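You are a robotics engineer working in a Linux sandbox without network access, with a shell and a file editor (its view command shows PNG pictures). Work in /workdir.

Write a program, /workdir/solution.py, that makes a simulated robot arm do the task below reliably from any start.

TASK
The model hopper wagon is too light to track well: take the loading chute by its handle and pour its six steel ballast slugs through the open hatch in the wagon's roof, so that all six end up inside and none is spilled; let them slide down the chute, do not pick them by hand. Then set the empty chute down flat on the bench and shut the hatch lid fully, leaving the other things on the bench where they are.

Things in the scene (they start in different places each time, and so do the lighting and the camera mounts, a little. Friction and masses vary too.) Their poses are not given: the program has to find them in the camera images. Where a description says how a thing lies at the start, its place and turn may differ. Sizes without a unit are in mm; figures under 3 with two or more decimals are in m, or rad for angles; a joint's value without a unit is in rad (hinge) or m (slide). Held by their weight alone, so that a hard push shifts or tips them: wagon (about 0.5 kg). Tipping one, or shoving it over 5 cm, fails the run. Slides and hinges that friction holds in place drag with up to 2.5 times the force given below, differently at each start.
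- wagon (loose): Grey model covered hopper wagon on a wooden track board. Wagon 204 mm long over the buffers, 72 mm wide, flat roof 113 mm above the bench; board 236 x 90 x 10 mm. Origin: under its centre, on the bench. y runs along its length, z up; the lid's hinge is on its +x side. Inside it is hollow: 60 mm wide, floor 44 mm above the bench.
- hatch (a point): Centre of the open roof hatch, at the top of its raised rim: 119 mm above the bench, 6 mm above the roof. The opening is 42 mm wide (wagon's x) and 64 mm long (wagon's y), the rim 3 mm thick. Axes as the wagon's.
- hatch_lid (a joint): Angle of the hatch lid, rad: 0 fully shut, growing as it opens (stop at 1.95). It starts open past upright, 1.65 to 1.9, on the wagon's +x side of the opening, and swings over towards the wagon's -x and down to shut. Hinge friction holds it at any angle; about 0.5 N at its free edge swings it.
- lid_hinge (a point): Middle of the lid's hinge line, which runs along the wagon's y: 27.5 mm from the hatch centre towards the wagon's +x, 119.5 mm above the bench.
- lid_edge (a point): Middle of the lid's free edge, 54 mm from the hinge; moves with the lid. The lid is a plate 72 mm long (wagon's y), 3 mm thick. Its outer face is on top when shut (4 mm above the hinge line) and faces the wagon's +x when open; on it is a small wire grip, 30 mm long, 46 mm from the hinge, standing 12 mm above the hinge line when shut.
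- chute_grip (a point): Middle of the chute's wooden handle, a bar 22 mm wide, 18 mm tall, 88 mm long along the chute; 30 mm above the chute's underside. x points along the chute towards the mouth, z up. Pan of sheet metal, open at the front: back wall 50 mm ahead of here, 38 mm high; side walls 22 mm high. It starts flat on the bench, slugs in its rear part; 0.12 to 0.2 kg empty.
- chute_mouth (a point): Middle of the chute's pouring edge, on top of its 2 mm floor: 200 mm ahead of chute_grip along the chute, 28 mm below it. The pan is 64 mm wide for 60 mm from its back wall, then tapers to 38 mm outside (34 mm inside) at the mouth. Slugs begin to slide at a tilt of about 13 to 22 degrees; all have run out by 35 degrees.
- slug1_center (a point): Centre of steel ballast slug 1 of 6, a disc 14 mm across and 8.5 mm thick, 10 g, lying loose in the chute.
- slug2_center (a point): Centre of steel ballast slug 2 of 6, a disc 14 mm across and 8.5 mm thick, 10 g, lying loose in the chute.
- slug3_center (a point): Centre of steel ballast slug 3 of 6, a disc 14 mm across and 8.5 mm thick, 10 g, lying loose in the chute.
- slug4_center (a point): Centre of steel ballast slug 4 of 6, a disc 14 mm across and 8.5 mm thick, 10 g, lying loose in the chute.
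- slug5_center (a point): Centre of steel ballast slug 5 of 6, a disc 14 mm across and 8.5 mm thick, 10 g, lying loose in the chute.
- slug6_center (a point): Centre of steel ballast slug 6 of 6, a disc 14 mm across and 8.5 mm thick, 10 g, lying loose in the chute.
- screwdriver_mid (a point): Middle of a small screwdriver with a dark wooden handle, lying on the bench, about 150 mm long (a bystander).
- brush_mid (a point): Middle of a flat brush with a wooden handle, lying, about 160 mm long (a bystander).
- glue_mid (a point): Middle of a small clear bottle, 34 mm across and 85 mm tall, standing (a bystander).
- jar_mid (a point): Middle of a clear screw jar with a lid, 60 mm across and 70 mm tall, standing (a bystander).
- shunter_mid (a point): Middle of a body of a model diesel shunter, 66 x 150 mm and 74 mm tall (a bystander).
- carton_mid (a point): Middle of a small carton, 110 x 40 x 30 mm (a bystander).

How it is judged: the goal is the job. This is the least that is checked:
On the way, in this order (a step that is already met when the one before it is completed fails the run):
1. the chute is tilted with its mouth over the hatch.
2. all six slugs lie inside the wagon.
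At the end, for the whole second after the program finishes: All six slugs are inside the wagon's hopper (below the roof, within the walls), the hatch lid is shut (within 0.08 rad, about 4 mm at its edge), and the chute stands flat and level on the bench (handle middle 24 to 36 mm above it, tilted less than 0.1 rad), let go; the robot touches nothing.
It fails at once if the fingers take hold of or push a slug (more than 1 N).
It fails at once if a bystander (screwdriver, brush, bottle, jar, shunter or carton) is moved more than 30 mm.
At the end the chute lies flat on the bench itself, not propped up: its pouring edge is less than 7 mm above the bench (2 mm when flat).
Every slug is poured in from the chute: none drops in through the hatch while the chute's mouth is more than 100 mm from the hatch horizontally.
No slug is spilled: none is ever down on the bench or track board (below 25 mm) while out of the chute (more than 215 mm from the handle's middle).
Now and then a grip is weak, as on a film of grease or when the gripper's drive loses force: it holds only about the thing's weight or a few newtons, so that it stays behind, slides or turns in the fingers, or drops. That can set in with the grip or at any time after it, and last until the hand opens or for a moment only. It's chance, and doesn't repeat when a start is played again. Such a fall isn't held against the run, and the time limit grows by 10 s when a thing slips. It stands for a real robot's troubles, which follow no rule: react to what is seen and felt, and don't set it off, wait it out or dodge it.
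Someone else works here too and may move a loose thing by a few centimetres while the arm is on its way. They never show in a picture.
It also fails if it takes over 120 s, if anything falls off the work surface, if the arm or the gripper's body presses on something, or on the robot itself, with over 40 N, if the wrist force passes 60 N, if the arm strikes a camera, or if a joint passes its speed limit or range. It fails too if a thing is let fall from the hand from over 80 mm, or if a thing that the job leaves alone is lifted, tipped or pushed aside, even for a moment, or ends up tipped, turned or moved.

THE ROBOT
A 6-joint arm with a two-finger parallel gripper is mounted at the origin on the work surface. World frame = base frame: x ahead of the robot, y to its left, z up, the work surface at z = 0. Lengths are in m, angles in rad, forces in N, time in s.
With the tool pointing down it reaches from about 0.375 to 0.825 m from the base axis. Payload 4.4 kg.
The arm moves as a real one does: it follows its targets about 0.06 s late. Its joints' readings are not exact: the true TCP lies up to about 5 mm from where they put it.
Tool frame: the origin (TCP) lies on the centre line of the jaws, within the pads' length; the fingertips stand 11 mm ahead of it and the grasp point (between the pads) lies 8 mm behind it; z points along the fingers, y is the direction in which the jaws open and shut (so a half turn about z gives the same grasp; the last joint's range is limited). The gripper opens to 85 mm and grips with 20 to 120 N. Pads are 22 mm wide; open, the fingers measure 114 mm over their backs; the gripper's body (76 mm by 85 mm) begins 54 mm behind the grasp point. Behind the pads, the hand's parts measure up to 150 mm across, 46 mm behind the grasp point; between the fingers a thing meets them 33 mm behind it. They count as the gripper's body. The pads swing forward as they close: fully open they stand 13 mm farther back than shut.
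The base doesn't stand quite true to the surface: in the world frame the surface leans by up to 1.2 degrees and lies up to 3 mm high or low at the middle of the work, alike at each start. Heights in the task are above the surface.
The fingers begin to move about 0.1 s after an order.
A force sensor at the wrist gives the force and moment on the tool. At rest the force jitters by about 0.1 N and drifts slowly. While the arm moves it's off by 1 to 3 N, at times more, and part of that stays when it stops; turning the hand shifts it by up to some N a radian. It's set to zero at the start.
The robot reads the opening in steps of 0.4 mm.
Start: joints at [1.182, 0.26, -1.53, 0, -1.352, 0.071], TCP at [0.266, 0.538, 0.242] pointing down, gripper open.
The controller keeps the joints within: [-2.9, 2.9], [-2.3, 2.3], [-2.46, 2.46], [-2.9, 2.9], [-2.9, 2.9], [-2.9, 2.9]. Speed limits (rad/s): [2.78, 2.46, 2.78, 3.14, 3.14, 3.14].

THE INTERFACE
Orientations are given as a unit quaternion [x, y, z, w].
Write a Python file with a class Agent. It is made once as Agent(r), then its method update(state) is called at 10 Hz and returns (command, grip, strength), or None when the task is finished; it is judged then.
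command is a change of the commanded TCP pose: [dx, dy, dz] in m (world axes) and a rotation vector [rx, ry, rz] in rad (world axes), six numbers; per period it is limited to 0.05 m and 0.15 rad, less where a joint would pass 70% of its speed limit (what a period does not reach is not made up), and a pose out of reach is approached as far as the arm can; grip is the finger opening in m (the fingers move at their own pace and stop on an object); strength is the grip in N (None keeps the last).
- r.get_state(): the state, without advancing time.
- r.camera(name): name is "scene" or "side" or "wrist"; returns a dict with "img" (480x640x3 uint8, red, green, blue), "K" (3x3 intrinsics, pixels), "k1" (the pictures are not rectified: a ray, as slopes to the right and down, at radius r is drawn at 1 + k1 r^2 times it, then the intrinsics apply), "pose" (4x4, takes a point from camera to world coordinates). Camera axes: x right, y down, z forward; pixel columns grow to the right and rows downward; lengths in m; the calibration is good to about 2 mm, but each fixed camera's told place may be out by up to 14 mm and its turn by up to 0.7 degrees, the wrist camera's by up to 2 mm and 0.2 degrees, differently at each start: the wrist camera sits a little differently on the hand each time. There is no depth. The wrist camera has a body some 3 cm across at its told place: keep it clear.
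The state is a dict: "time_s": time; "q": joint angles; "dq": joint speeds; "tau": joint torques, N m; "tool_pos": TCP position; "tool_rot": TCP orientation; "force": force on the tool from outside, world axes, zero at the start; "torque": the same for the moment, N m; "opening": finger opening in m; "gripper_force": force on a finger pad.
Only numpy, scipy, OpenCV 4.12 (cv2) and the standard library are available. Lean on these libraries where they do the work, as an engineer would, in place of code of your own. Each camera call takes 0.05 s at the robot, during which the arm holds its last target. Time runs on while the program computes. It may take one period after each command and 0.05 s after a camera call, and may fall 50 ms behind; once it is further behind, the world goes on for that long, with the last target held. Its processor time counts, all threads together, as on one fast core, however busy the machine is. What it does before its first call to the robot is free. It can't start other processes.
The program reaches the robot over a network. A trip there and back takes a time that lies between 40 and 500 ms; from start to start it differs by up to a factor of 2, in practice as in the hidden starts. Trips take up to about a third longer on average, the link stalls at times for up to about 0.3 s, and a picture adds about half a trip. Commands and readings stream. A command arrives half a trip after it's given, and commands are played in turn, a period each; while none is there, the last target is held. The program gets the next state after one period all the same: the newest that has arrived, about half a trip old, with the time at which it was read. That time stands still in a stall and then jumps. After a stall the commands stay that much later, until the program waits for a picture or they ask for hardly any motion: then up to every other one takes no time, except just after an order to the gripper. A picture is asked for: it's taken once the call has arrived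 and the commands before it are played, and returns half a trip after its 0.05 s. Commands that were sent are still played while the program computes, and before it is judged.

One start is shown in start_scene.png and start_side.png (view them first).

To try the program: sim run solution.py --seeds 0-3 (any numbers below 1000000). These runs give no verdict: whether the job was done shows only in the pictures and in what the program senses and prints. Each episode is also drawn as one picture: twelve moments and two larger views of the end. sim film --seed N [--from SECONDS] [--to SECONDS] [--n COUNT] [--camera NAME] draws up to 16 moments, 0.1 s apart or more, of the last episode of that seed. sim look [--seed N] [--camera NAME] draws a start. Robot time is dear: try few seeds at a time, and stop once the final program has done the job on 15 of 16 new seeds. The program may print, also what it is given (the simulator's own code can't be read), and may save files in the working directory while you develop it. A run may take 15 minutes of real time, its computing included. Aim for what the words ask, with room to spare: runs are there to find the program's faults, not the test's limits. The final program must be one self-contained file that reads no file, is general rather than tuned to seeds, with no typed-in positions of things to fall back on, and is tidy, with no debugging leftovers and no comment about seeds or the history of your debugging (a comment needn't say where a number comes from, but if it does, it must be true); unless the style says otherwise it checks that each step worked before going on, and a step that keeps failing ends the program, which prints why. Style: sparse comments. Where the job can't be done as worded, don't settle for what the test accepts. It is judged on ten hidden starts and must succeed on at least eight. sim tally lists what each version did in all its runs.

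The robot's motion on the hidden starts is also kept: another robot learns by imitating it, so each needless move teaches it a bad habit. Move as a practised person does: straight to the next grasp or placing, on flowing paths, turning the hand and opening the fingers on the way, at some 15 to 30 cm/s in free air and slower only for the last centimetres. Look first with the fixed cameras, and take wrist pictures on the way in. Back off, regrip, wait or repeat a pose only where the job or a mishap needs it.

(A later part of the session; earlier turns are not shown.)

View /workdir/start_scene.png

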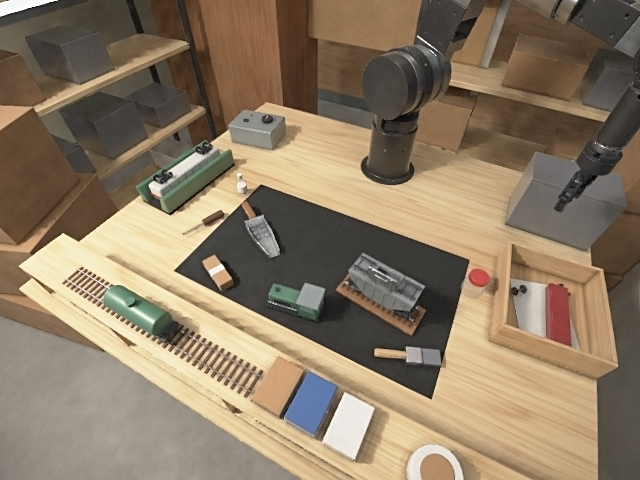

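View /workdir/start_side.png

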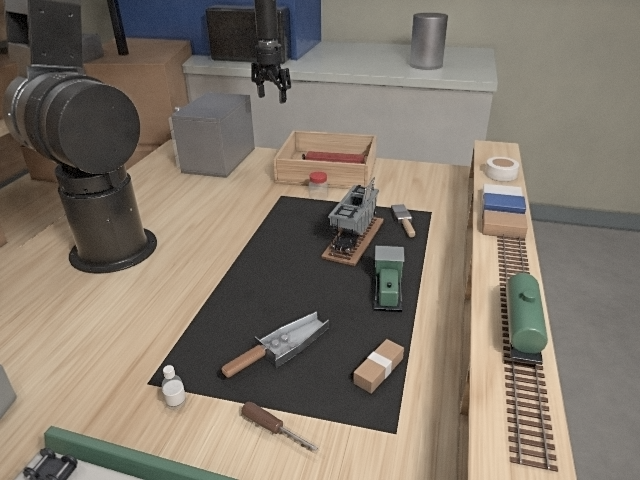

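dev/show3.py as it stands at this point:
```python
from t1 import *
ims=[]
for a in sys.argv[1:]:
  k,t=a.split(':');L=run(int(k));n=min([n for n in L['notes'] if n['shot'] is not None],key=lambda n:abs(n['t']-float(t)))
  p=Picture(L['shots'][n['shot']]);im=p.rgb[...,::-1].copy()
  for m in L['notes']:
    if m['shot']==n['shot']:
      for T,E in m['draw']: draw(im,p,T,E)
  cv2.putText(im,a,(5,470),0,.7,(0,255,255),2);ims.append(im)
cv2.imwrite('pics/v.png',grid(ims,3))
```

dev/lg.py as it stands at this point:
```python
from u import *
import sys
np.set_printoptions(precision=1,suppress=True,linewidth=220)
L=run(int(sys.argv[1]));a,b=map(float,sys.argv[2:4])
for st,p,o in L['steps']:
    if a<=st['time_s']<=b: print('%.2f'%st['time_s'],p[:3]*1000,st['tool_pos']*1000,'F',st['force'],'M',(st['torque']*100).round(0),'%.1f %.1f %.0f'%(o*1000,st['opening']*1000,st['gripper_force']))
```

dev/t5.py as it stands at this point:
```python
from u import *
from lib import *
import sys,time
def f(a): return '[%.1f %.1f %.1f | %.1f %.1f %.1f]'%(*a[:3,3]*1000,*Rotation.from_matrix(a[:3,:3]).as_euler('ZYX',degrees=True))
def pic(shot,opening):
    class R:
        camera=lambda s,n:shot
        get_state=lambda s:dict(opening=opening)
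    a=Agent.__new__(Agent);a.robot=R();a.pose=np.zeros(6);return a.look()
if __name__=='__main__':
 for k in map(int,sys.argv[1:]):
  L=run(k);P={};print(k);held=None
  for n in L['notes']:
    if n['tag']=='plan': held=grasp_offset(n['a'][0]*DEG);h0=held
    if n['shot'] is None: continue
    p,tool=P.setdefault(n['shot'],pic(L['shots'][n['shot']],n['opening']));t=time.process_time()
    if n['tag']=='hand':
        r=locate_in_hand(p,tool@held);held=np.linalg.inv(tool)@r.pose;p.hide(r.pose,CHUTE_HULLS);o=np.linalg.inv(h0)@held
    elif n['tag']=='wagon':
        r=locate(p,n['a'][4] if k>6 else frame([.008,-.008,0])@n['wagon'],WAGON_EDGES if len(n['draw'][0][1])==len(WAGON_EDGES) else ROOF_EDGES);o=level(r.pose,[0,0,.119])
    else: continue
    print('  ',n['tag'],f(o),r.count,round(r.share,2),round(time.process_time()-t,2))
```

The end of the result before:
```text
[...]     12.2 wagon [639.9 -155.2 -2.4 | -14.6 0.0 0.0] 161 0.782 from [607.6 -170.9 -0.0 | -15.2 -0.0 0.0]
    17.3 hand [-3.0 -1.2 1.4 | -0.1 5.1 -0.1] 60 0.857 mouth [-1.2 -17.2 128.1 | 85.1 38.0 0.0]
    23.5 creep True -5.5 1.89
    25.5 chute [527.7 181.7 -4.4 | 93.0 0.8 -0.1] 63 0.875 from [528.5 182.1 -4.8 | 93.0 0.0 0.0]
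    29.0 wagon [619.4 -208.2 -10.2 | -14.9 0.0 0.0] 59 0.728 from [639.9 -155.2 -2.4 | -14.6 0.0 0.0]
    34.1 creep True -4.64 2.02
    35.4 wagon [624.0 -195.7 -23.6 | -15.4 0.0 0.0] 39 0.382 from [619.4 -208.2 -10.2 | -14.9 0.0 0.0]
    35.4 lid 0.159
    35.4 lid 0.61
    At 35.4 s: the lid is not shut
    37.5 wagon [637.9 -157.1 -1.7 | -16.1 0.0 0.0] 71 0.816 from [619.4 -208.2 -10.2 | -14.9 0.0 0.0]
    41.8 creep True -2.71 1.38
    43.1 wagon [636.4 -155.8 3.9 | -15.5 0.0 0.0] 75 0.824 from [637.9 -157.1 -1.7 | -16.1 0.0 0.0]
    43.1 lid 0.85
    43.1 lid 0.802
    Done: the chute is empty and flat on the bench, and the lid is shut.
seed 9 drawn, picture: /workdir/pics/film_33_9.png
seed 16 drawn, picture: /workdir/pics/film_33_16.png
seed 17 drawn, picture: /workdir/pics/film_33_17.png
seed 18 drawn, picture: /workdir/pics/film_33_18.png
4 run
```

```bash
cd /workdir; python3 dev/show3.py 11:9.9 11:18.8 11:31.2 11:35.8 13:28.7 13:33 14:29 14:35.4 12:34.4; python3 dev/lg.py 11 7.3 10.2;  python3 dev/lg.py 11 14 19 | awk 'NR%2'; python3 dev/lg.py 11 22 27 | awk 'NR%2'
```

View /workdir/pics/v.png

```text
7.37 [540.5 248.3  21.6] [540.3 248.7  22.1] F [-3.6  1.2 -0.1] M [ 26. -19.   6.] 73.0 84.8 0
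7.46 [540.5 248.3  21.6] [540.4 248.8  22.1] F [-3.5  1.6  0.1] M [ 22. -17.   5.] 67.0 84.8 0
7.58 [540.5 248.3  21.6] [540.4 248.8  22.1] F [-3.6  1.5  0. ] M [ 23. -19.   7.] 61.0 84.8 0
7.67 [540.5 248.3  21.6] [540.4 248.8  22.1] F [-3.6  1.5  0. ] M [ 24. -20.   4.] 55.0 79.4 0
7.77 [540.5 248.3  21.6] [540.4 248.8  22.1] F [-3.7  1.5 -0.2] M [ 22. -20.   5.] 49.0 73.5 0
7.89 [540.5 248.3  21.6] [540.4 248.8  22.1] F [-3.1  1.5  0.2] M [ 20. -25.   7.] 43.0 67.3 0
7.98 [540.5 248.3  21.6] [540.4 248.8  22.1] F [-3.4  1.4  0. ] M [ 22. -21.   7.] 37.0 61.0 0
8.08 [540.5 248.3  21.6] [540.4 248.8  22.1] F [-3.4  1.5 -0.1] M [ 23. -22.   6.] 31.0 55.1 0
8.18 [540.5 248.3  21.6] [540.4 248.8  22.1] F [-3.7  1.4 -0. ] M [ 24. -19.   6.] 25.0 49.3 0
8.28 [540.5 248.3  21.6] [540.6 248.6  22.1] F [-3.5  1.3 -0.1] M [ 23. -19.   3.] 19.0 43.4 0
8.39 [540.5 248.3  21.6] [540.7 248.5  22.2] F [-3.5  1.4 -0.1] M [ 22. -23.   7.] 0.0 37.1 0
8.48 [540.5 248.3  22.5] [540.7 248.5  22.2] F [-3.6  1.4 -0. ] M [ 24. -20.   6.] 0.0 31.3 0
8.94 [540.5 248.3  25.9] [540.7 248.5  22.3] F [-1.3  5.2 14.1] M [-8. 56. -8.] 0.0 20.7 102
9.03 [540.5 248.3  31.6] [540.7 248.5  22.3] F [-1.5  5.1 14.1] M [-6. 57. -7.] 0.0 20.7 102
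9.13 [540.5 248.3  37.4] [540.7 248.5  22.3] F [-1.4  5.  14.1] M [-8. 56. -7.] 0.0 20.7 102
9.24 [540.5 248.3  40.7] [540.7 248.5  22.3] F [-1.4  5.1 14. ] M [-9. 54. -6.] 0.0 20.7 102
9.34 [540.5 248.3  41.6] [541.  248.7  22.9] F [-3.9  1.6 -1.5] M [ 31. -21.   6.] 0.0 20.7 103
9.44 [540.5 248.3  41.6] [539.9 248.   27.8] F [-4.2  0.9 -2.8] M [ 44. -35.   4.] 0.0 20.7 103
9.54 [540.5 248.3  42.5] [540.3 248.2  35.5] F [-3.7  1.4 -2.1] M [ 46. -37.   4.] 0.0 20.7 103
9.97 [540.5 248.3  46.2] [541.6 249.   44.2] F [-3.7  1.5 -1.9] M [ 44. -38.   6.] 0.0 20.7 103
10.08 [540.5 248.3  55. ] [541.5 249.   44.2] F [-3.7  1.5 -2.1] M [ 44. -35.   5.] 0.0 20.7 103
10.18 [540.5 248.3  69.5] [541.1 248.7  44.2] F [-3.4  1.8 -1.9] M [ 46. -38.   5.] 0.0 20.7 103
14.08 [409.4 -73.  160.4] [407.6 -73.4 161.4] F [-3.9 -0.2 -1.8] M [72. 23. 11.] 0.0 20.7 103
14.31 [422.2 -67.9 161.3] [407.3 -73.7 160.9] F [-3.9 -0.3 -2. ] M [70. 24.  7.] 0.0 20.7 103
14.52 [445.1 -58.6 162.9] [408.7 -74.4 158.5] F [-4.4 -0.6 -2.7] M [68. 27.  3.] 0.0 20.7 103
14.70 [468.3 -49.8 164.8] [426.6 -66.4 161.5] F [-3.6 -0.6 -1.6] M [67. 21.  9.] 0.0 20.7 103
14.87 [484.1 -45.6 167.9] [447.4 -58.4 162.9] F [-3.4 -0.5 -1.2] M [64. 18.  8.] 0.0 20.7 103
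15.07 [490.6 -46.4 174.1] [467.4 -50.6 162.7] F [-4.5  0.6 -2.9] M [64. 19.  7.] 0.0 20.7 103
15.31 [492.2 -48.9 182.2] [485.8 -46.1 166.8] F [-3.3 -0.1 -2.3] M [54. 14. 10.] 0.0 20.7 103
15.50 [492.8 -51.5 189.7] [491.2 -47.  170.7] F [-4.2 -0.4 -2.2] M [50. 14.  9.] 0.0 20.7 103
15.68 [493.5 -53.9 196.2] [493.5 -49.2 176.9] F [-3.8 -0.1 -2. ] M [42. 13.  8.] 0.0 20.7 103
15.91 [494.1 -56.5 202.6] [494.4 -52.4 186.8] F [-3.8 -1.  -2. ] M [35.  7.  7.] 0.0 20.7 103
16.07 [494.8 -59.3 208.8] [493.6 -53.6 193.3] F [-4.1 -0.4 -1.9] M [34. 11.  7.] 0.0 20.7 103
16.29 [495.6 -62.3 215. ] [494.9 -56.4 203.9] F [-4.  -0.6 -1.7] M [30.  7.  8.] 0.0 20.7 103
16.52 [496.5 -65.6 221. ] [495.8 -59.7 212.6] F [-3.8 -0.5 -2. ] M [25.  7.  6.] 0.0 20.7 103
16.67 [497.3 -69.1 226.9] [496.6 -62.  218.4] F [-3.7 -0.6 -1.9] M [21.  6.  6.] 0.0 20.7 103
16.91 [498.3 -72.8 232.6] [496.8 -66.  222.8] F [-4.  -0.6 -2.4] M [19.  5.  6.] 0.0 20.7 103
17.09 [499.3 -76.8 238.2] [497.4 -69.2 227.5] F [-3.8 -0.9 -2.4] M [17.  3.  7.] 0.0 20.7 103
17.31 [500.3 -80.9 243.6] [499.2 -73.6 234.2] F [-4.6 -1.3 -1.3] M [ 2. 31. -8.] 0.0 19.9 116
17.52 [501.4 -85.2 248.9] [498.7 -76.  238.6] F [-5.7 -0.9 -1.9] M [  4.  56. -17.] 0.0 19.9 121
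17.70 [502.5 -89.2 253.5] [500.7 -80.4 244.1] F [-5.4 -0.8 -1.3] M [ -2.  51. -13.] 0.0 19.9 121
17.91 [503.  -91.5 256.1] [501.5 -84.9 249.1] F [-5.3 -0.6 -1.5] M [-11.  30.  -5.] 0.0 19.9 121
18.11 [503.1 -91.9 256.6] [502.8 -89.1 253.9] F [-5.8 -0.7 -1.8] M [ -7.  46. -11.] 0.0 19.9 121
18.31 [503.1 -91.9 256.6] [503.4 -91.6 256.3] F [-5.5 -0.8 -1.3] M [-24.  42. -12.] 0.0 19.9 121
18.93 [502.7 -90.4 256. ] [503.2 -91.6 256.8] F [-4.9 -1.1 -1.5] M [-29.  29.  -7.] 0.0 19.9 121
22.02 [542.2 248.6  64. ] [544.3 233.5 143.8] F [-2.8  2.  -0.1] M [ 50. -35.   6.] 0.0 19.9 121
22.22 [542.2 248.6  41.6] [544.1 246.2 111.4] F [-4.3  1.9 -1.6] M [ 48. -31.   4.] 0.0 19.9 121
22.43 [542.2 248.6  32.2] [545.8 250.2  69.8] F [-3.1  1.3 -1.5] M [ 43. -34.   7.] 0.0 19.9 121
22.62 [542.2 248.6  29. ] [542.8 249.2  44.3] F [-4.1  1.3 -1.6] M [ 45. -34.   5.] 0.0 19.9 121
22.82 [542.2 248.6  28.4] [542.5 249.3  33.6] F [-4.   1.2 -1.3] M [ 43. -35.   6.] 0.0 19.9 121
23.03 [542.2 248.6  28.4] [542.8 249.6  30.6] F [-3.9  1.4 -1.2] M [ 41. -31.   6.] 0.0 19.9 121
23.23 [542.2 248.6  27.7] [542.8 249.7  29.9] F [-3.8  1.4 -1.5] M [ 41. -30.   5.] 0.0 19.9 121
23.39 [542.2 248.6  27.2] [542.6 249.6  29.4] F [-3.6  1.4 -1.4] M [ 40. -31.   7.] 0.0 19.9 121
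23.62 [542.2 248.6  26.3] [542.1 249.2  28.4] F [-3.5  1.5 -1.4] M [ 41. -32.   4.] 0.0 19.9 121
23.81 [542.2 248.6  25.3] [541.7 248.9  27.5] F [-3.6  1.5 -1.3] M [ 41. -32.   6.] 0.0 19.9 121
24.03 [542.2 248.6  24.5] [541.8 249.   26.7] F [-3.7  1.4 -1.3] M [ 39. -32.   5.] 0.0 19.9 121
24.22 [542.2 248.6  23.5] [541.7 249.   25.7] F [-3.5  1.2 -1. ] M [ 35. -32.  10.] 0.0 19.9 119
24.42 [542.2 248.6  22.6] [541.7 248.9  24.8] F [-3.6  1.8 -0.1] M [ 32. -22.  -1.] 0.0 21.9 8
24.62 [542.2 248.6  21.7] [541.8 248.7  23.9] F [-4.2  2.1  0.7] M [ 27. -14.  -3.] 0.0 21.9 8
24.82 [542.2 248.6  20.9] [541.9 248.3  22.9] F [-4.1  2.1  0.7] M [ 28. -11.  -2.] 0.0 21.9 8
25.00 [542.2 248.6  19.9] [541.9 248.3  22.1] F [-4.3  1.9  0.8] M [ 25. -12.  -3.] 0.0 21.9 8
25.20 [542.2 248.6  19.1] [541.9 248.3  21.3] F [-4.3  2.1  0.9] M [ 25. -10.  -3.] 0.0 21.9 8
25.43 [542.2 248.6  18.1] [541.9 248.3  20.1] F [-3.9  1.7  1. ] M [ 23. -15.  -1.] 0.0 21.9 8
25.62 [542.2 248.6  17.1] [541.8 248.2  19.3] F [-3.8  1.4  0.9] M [ 22. -17.   2.] 0.0 21.9 8
25.83 [542.2 248.6  16.1] [541.8 248.3  18.3] F [-4.1  1.9  0.8] M [ 23. -16.  -1.] 0.0 21.9 8
25.99 [542.2 248.6  15.2] [541.8 248.2  17.4] F [-3.8  1.6  1. ] M [ 23. -19.  -0.] 0.0 21.9 8
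26.23 [542.2 248.6  14.3] [541.9 248.3  16.4] F [-4.3  1.   0.5] M [ 16. -10.  -1.] 0.0 21.9 8
26.42 [542.2 248.6  14.3] [542.6 248.8  16. ] F [-4.3  1.9  0.9] M [ 24. -10.  -5.] 56.0 21.9 8
26.62 [542.2 248.6  14.8] [542.6 248.8  14.9] F [-3.7  1.4 -0.1] M [ 26. -20.   3.] 56.0 22.3 0
26.82 [542.2 248.6  22. ] [542.5 248.7  14.7] F [-3.7  1.4  0.1] M [ 25. -19.   7.] 56.0 51.2 0
```

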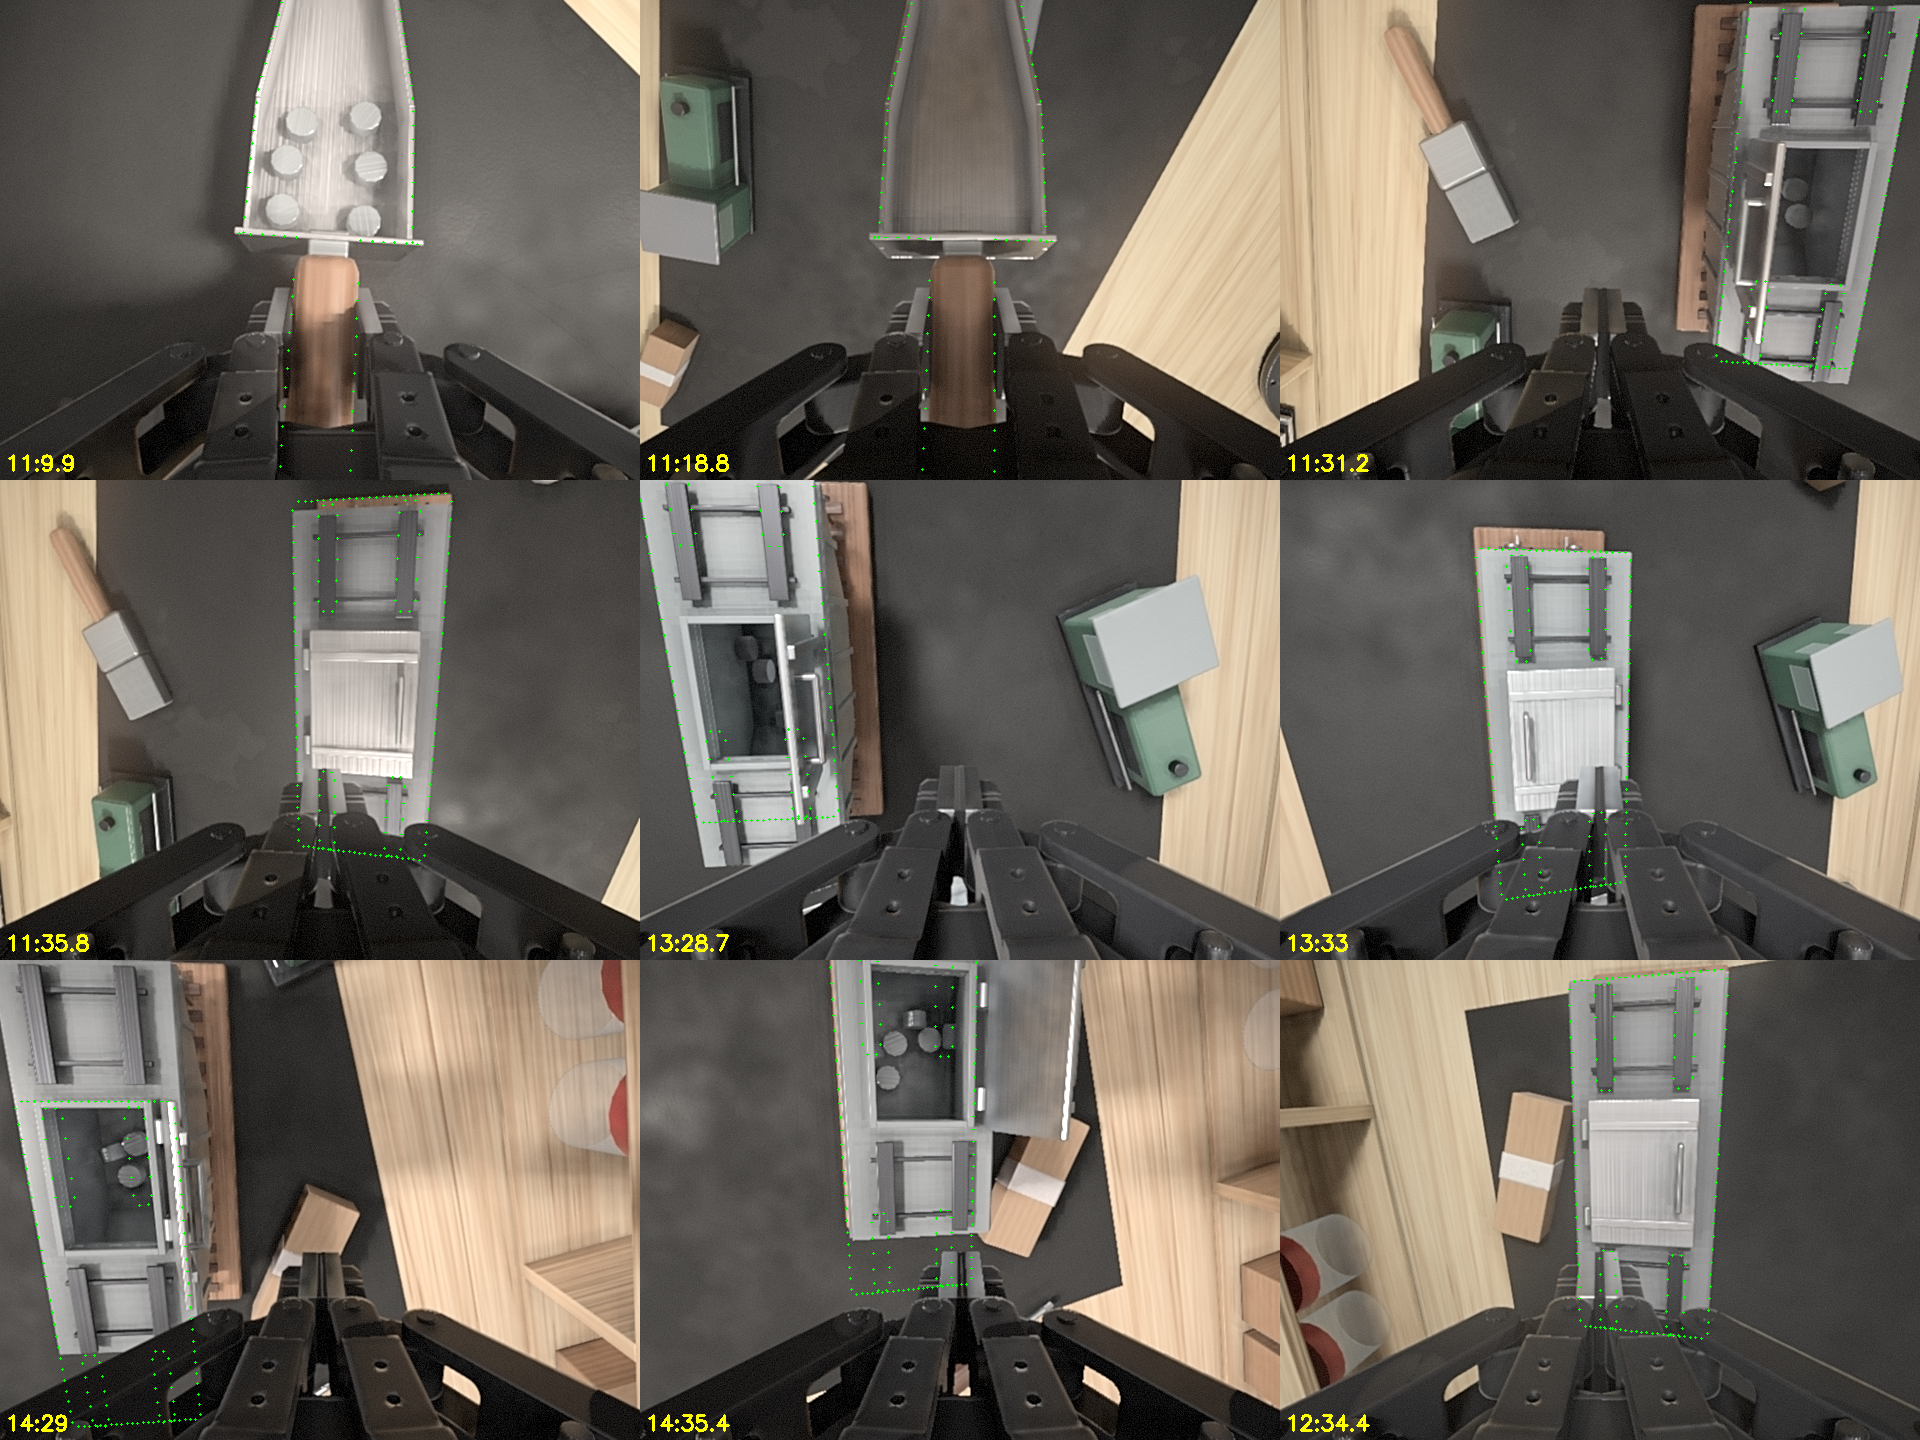

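```bash
cd /workdir; cat > dev/t12.py <<'E'
from t5 import *
np.set_printoptions(precision=0,suppress=True,linewidth=200)
ims=[]
for k in map(int,sys.argv[1:]):
  L=run(k)
  class R:
    get_state=lambda s:L['steps'][0][0]
    camera=lambda s,n:L['shots'][n=='side']
  a=Agent(R());a.survey();a.plan_grasp()
  for l in (38,22,6):
    for g,_,_ in a.grasps(grasp_offset(l*DEG),None): print(k,l,bystander_gaps(g,hand_spheres(.056),a.obstacles)*1000)
  for j in (0,1):
    o=ortho(L['shots'][j],.075)
    if j==0:
      for p in a.obstacles: o[int((p[0]-.2)/.002),int((p[1]+.55)/.002)]=(255,0,0)
      sp=hand_spheres(.056)
      for c,r in list(zip(spheres_along(a.grasp,sp)[0],sp[:,3]))[:5]: cv2.circle(o,(int((c[1]+.55)/.002),int((c[0]-.2)/.002)),int(r/.002),(0,0,255))
    ims.append(cv2.resize(o,None,fx=1.6,fy=1.6))
cv2.imwrite('pics/v.png',grid(ims,2))
E
python3 dev/t12.py 12 5 10; python3 dev/show3.py 12:6.6 12:10.2 12:26.3 && cp pics/v.png pics/v2.png; python3 dev/t12.py 12 5 10 >/dev/null
```

View /workdir/pics/v.png

```text
12 38 [ 14.  -4.  75.  79.  25.  48.  81. 126.  82.]
12 22 [ 14. -11.  75.  78.  20.  42.  76. 121.  87.]
12 6 [ 13. -10.  75.  78.  20.  42.  76. 121.  87.]
5 38 [87. 80. 40. -3. 13. 25. 51. 89. 85.]
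5 22 [ 86.  82.  39.   7.  19.  37.  67. 108. 100.]
5 6 [ 86.  87.  38.  19.  30.  49.  79. 123. 118.]
10 38 [ 19. -22.  70.  68.   6.  21.  50.  94.  77.]
10 22 [ 19. -12.  70.  69.   8.  31.  63. 106.  88.]
10 6 [ 18.   0.  69.  71.  15.  38.  72. 118. 102.]
```

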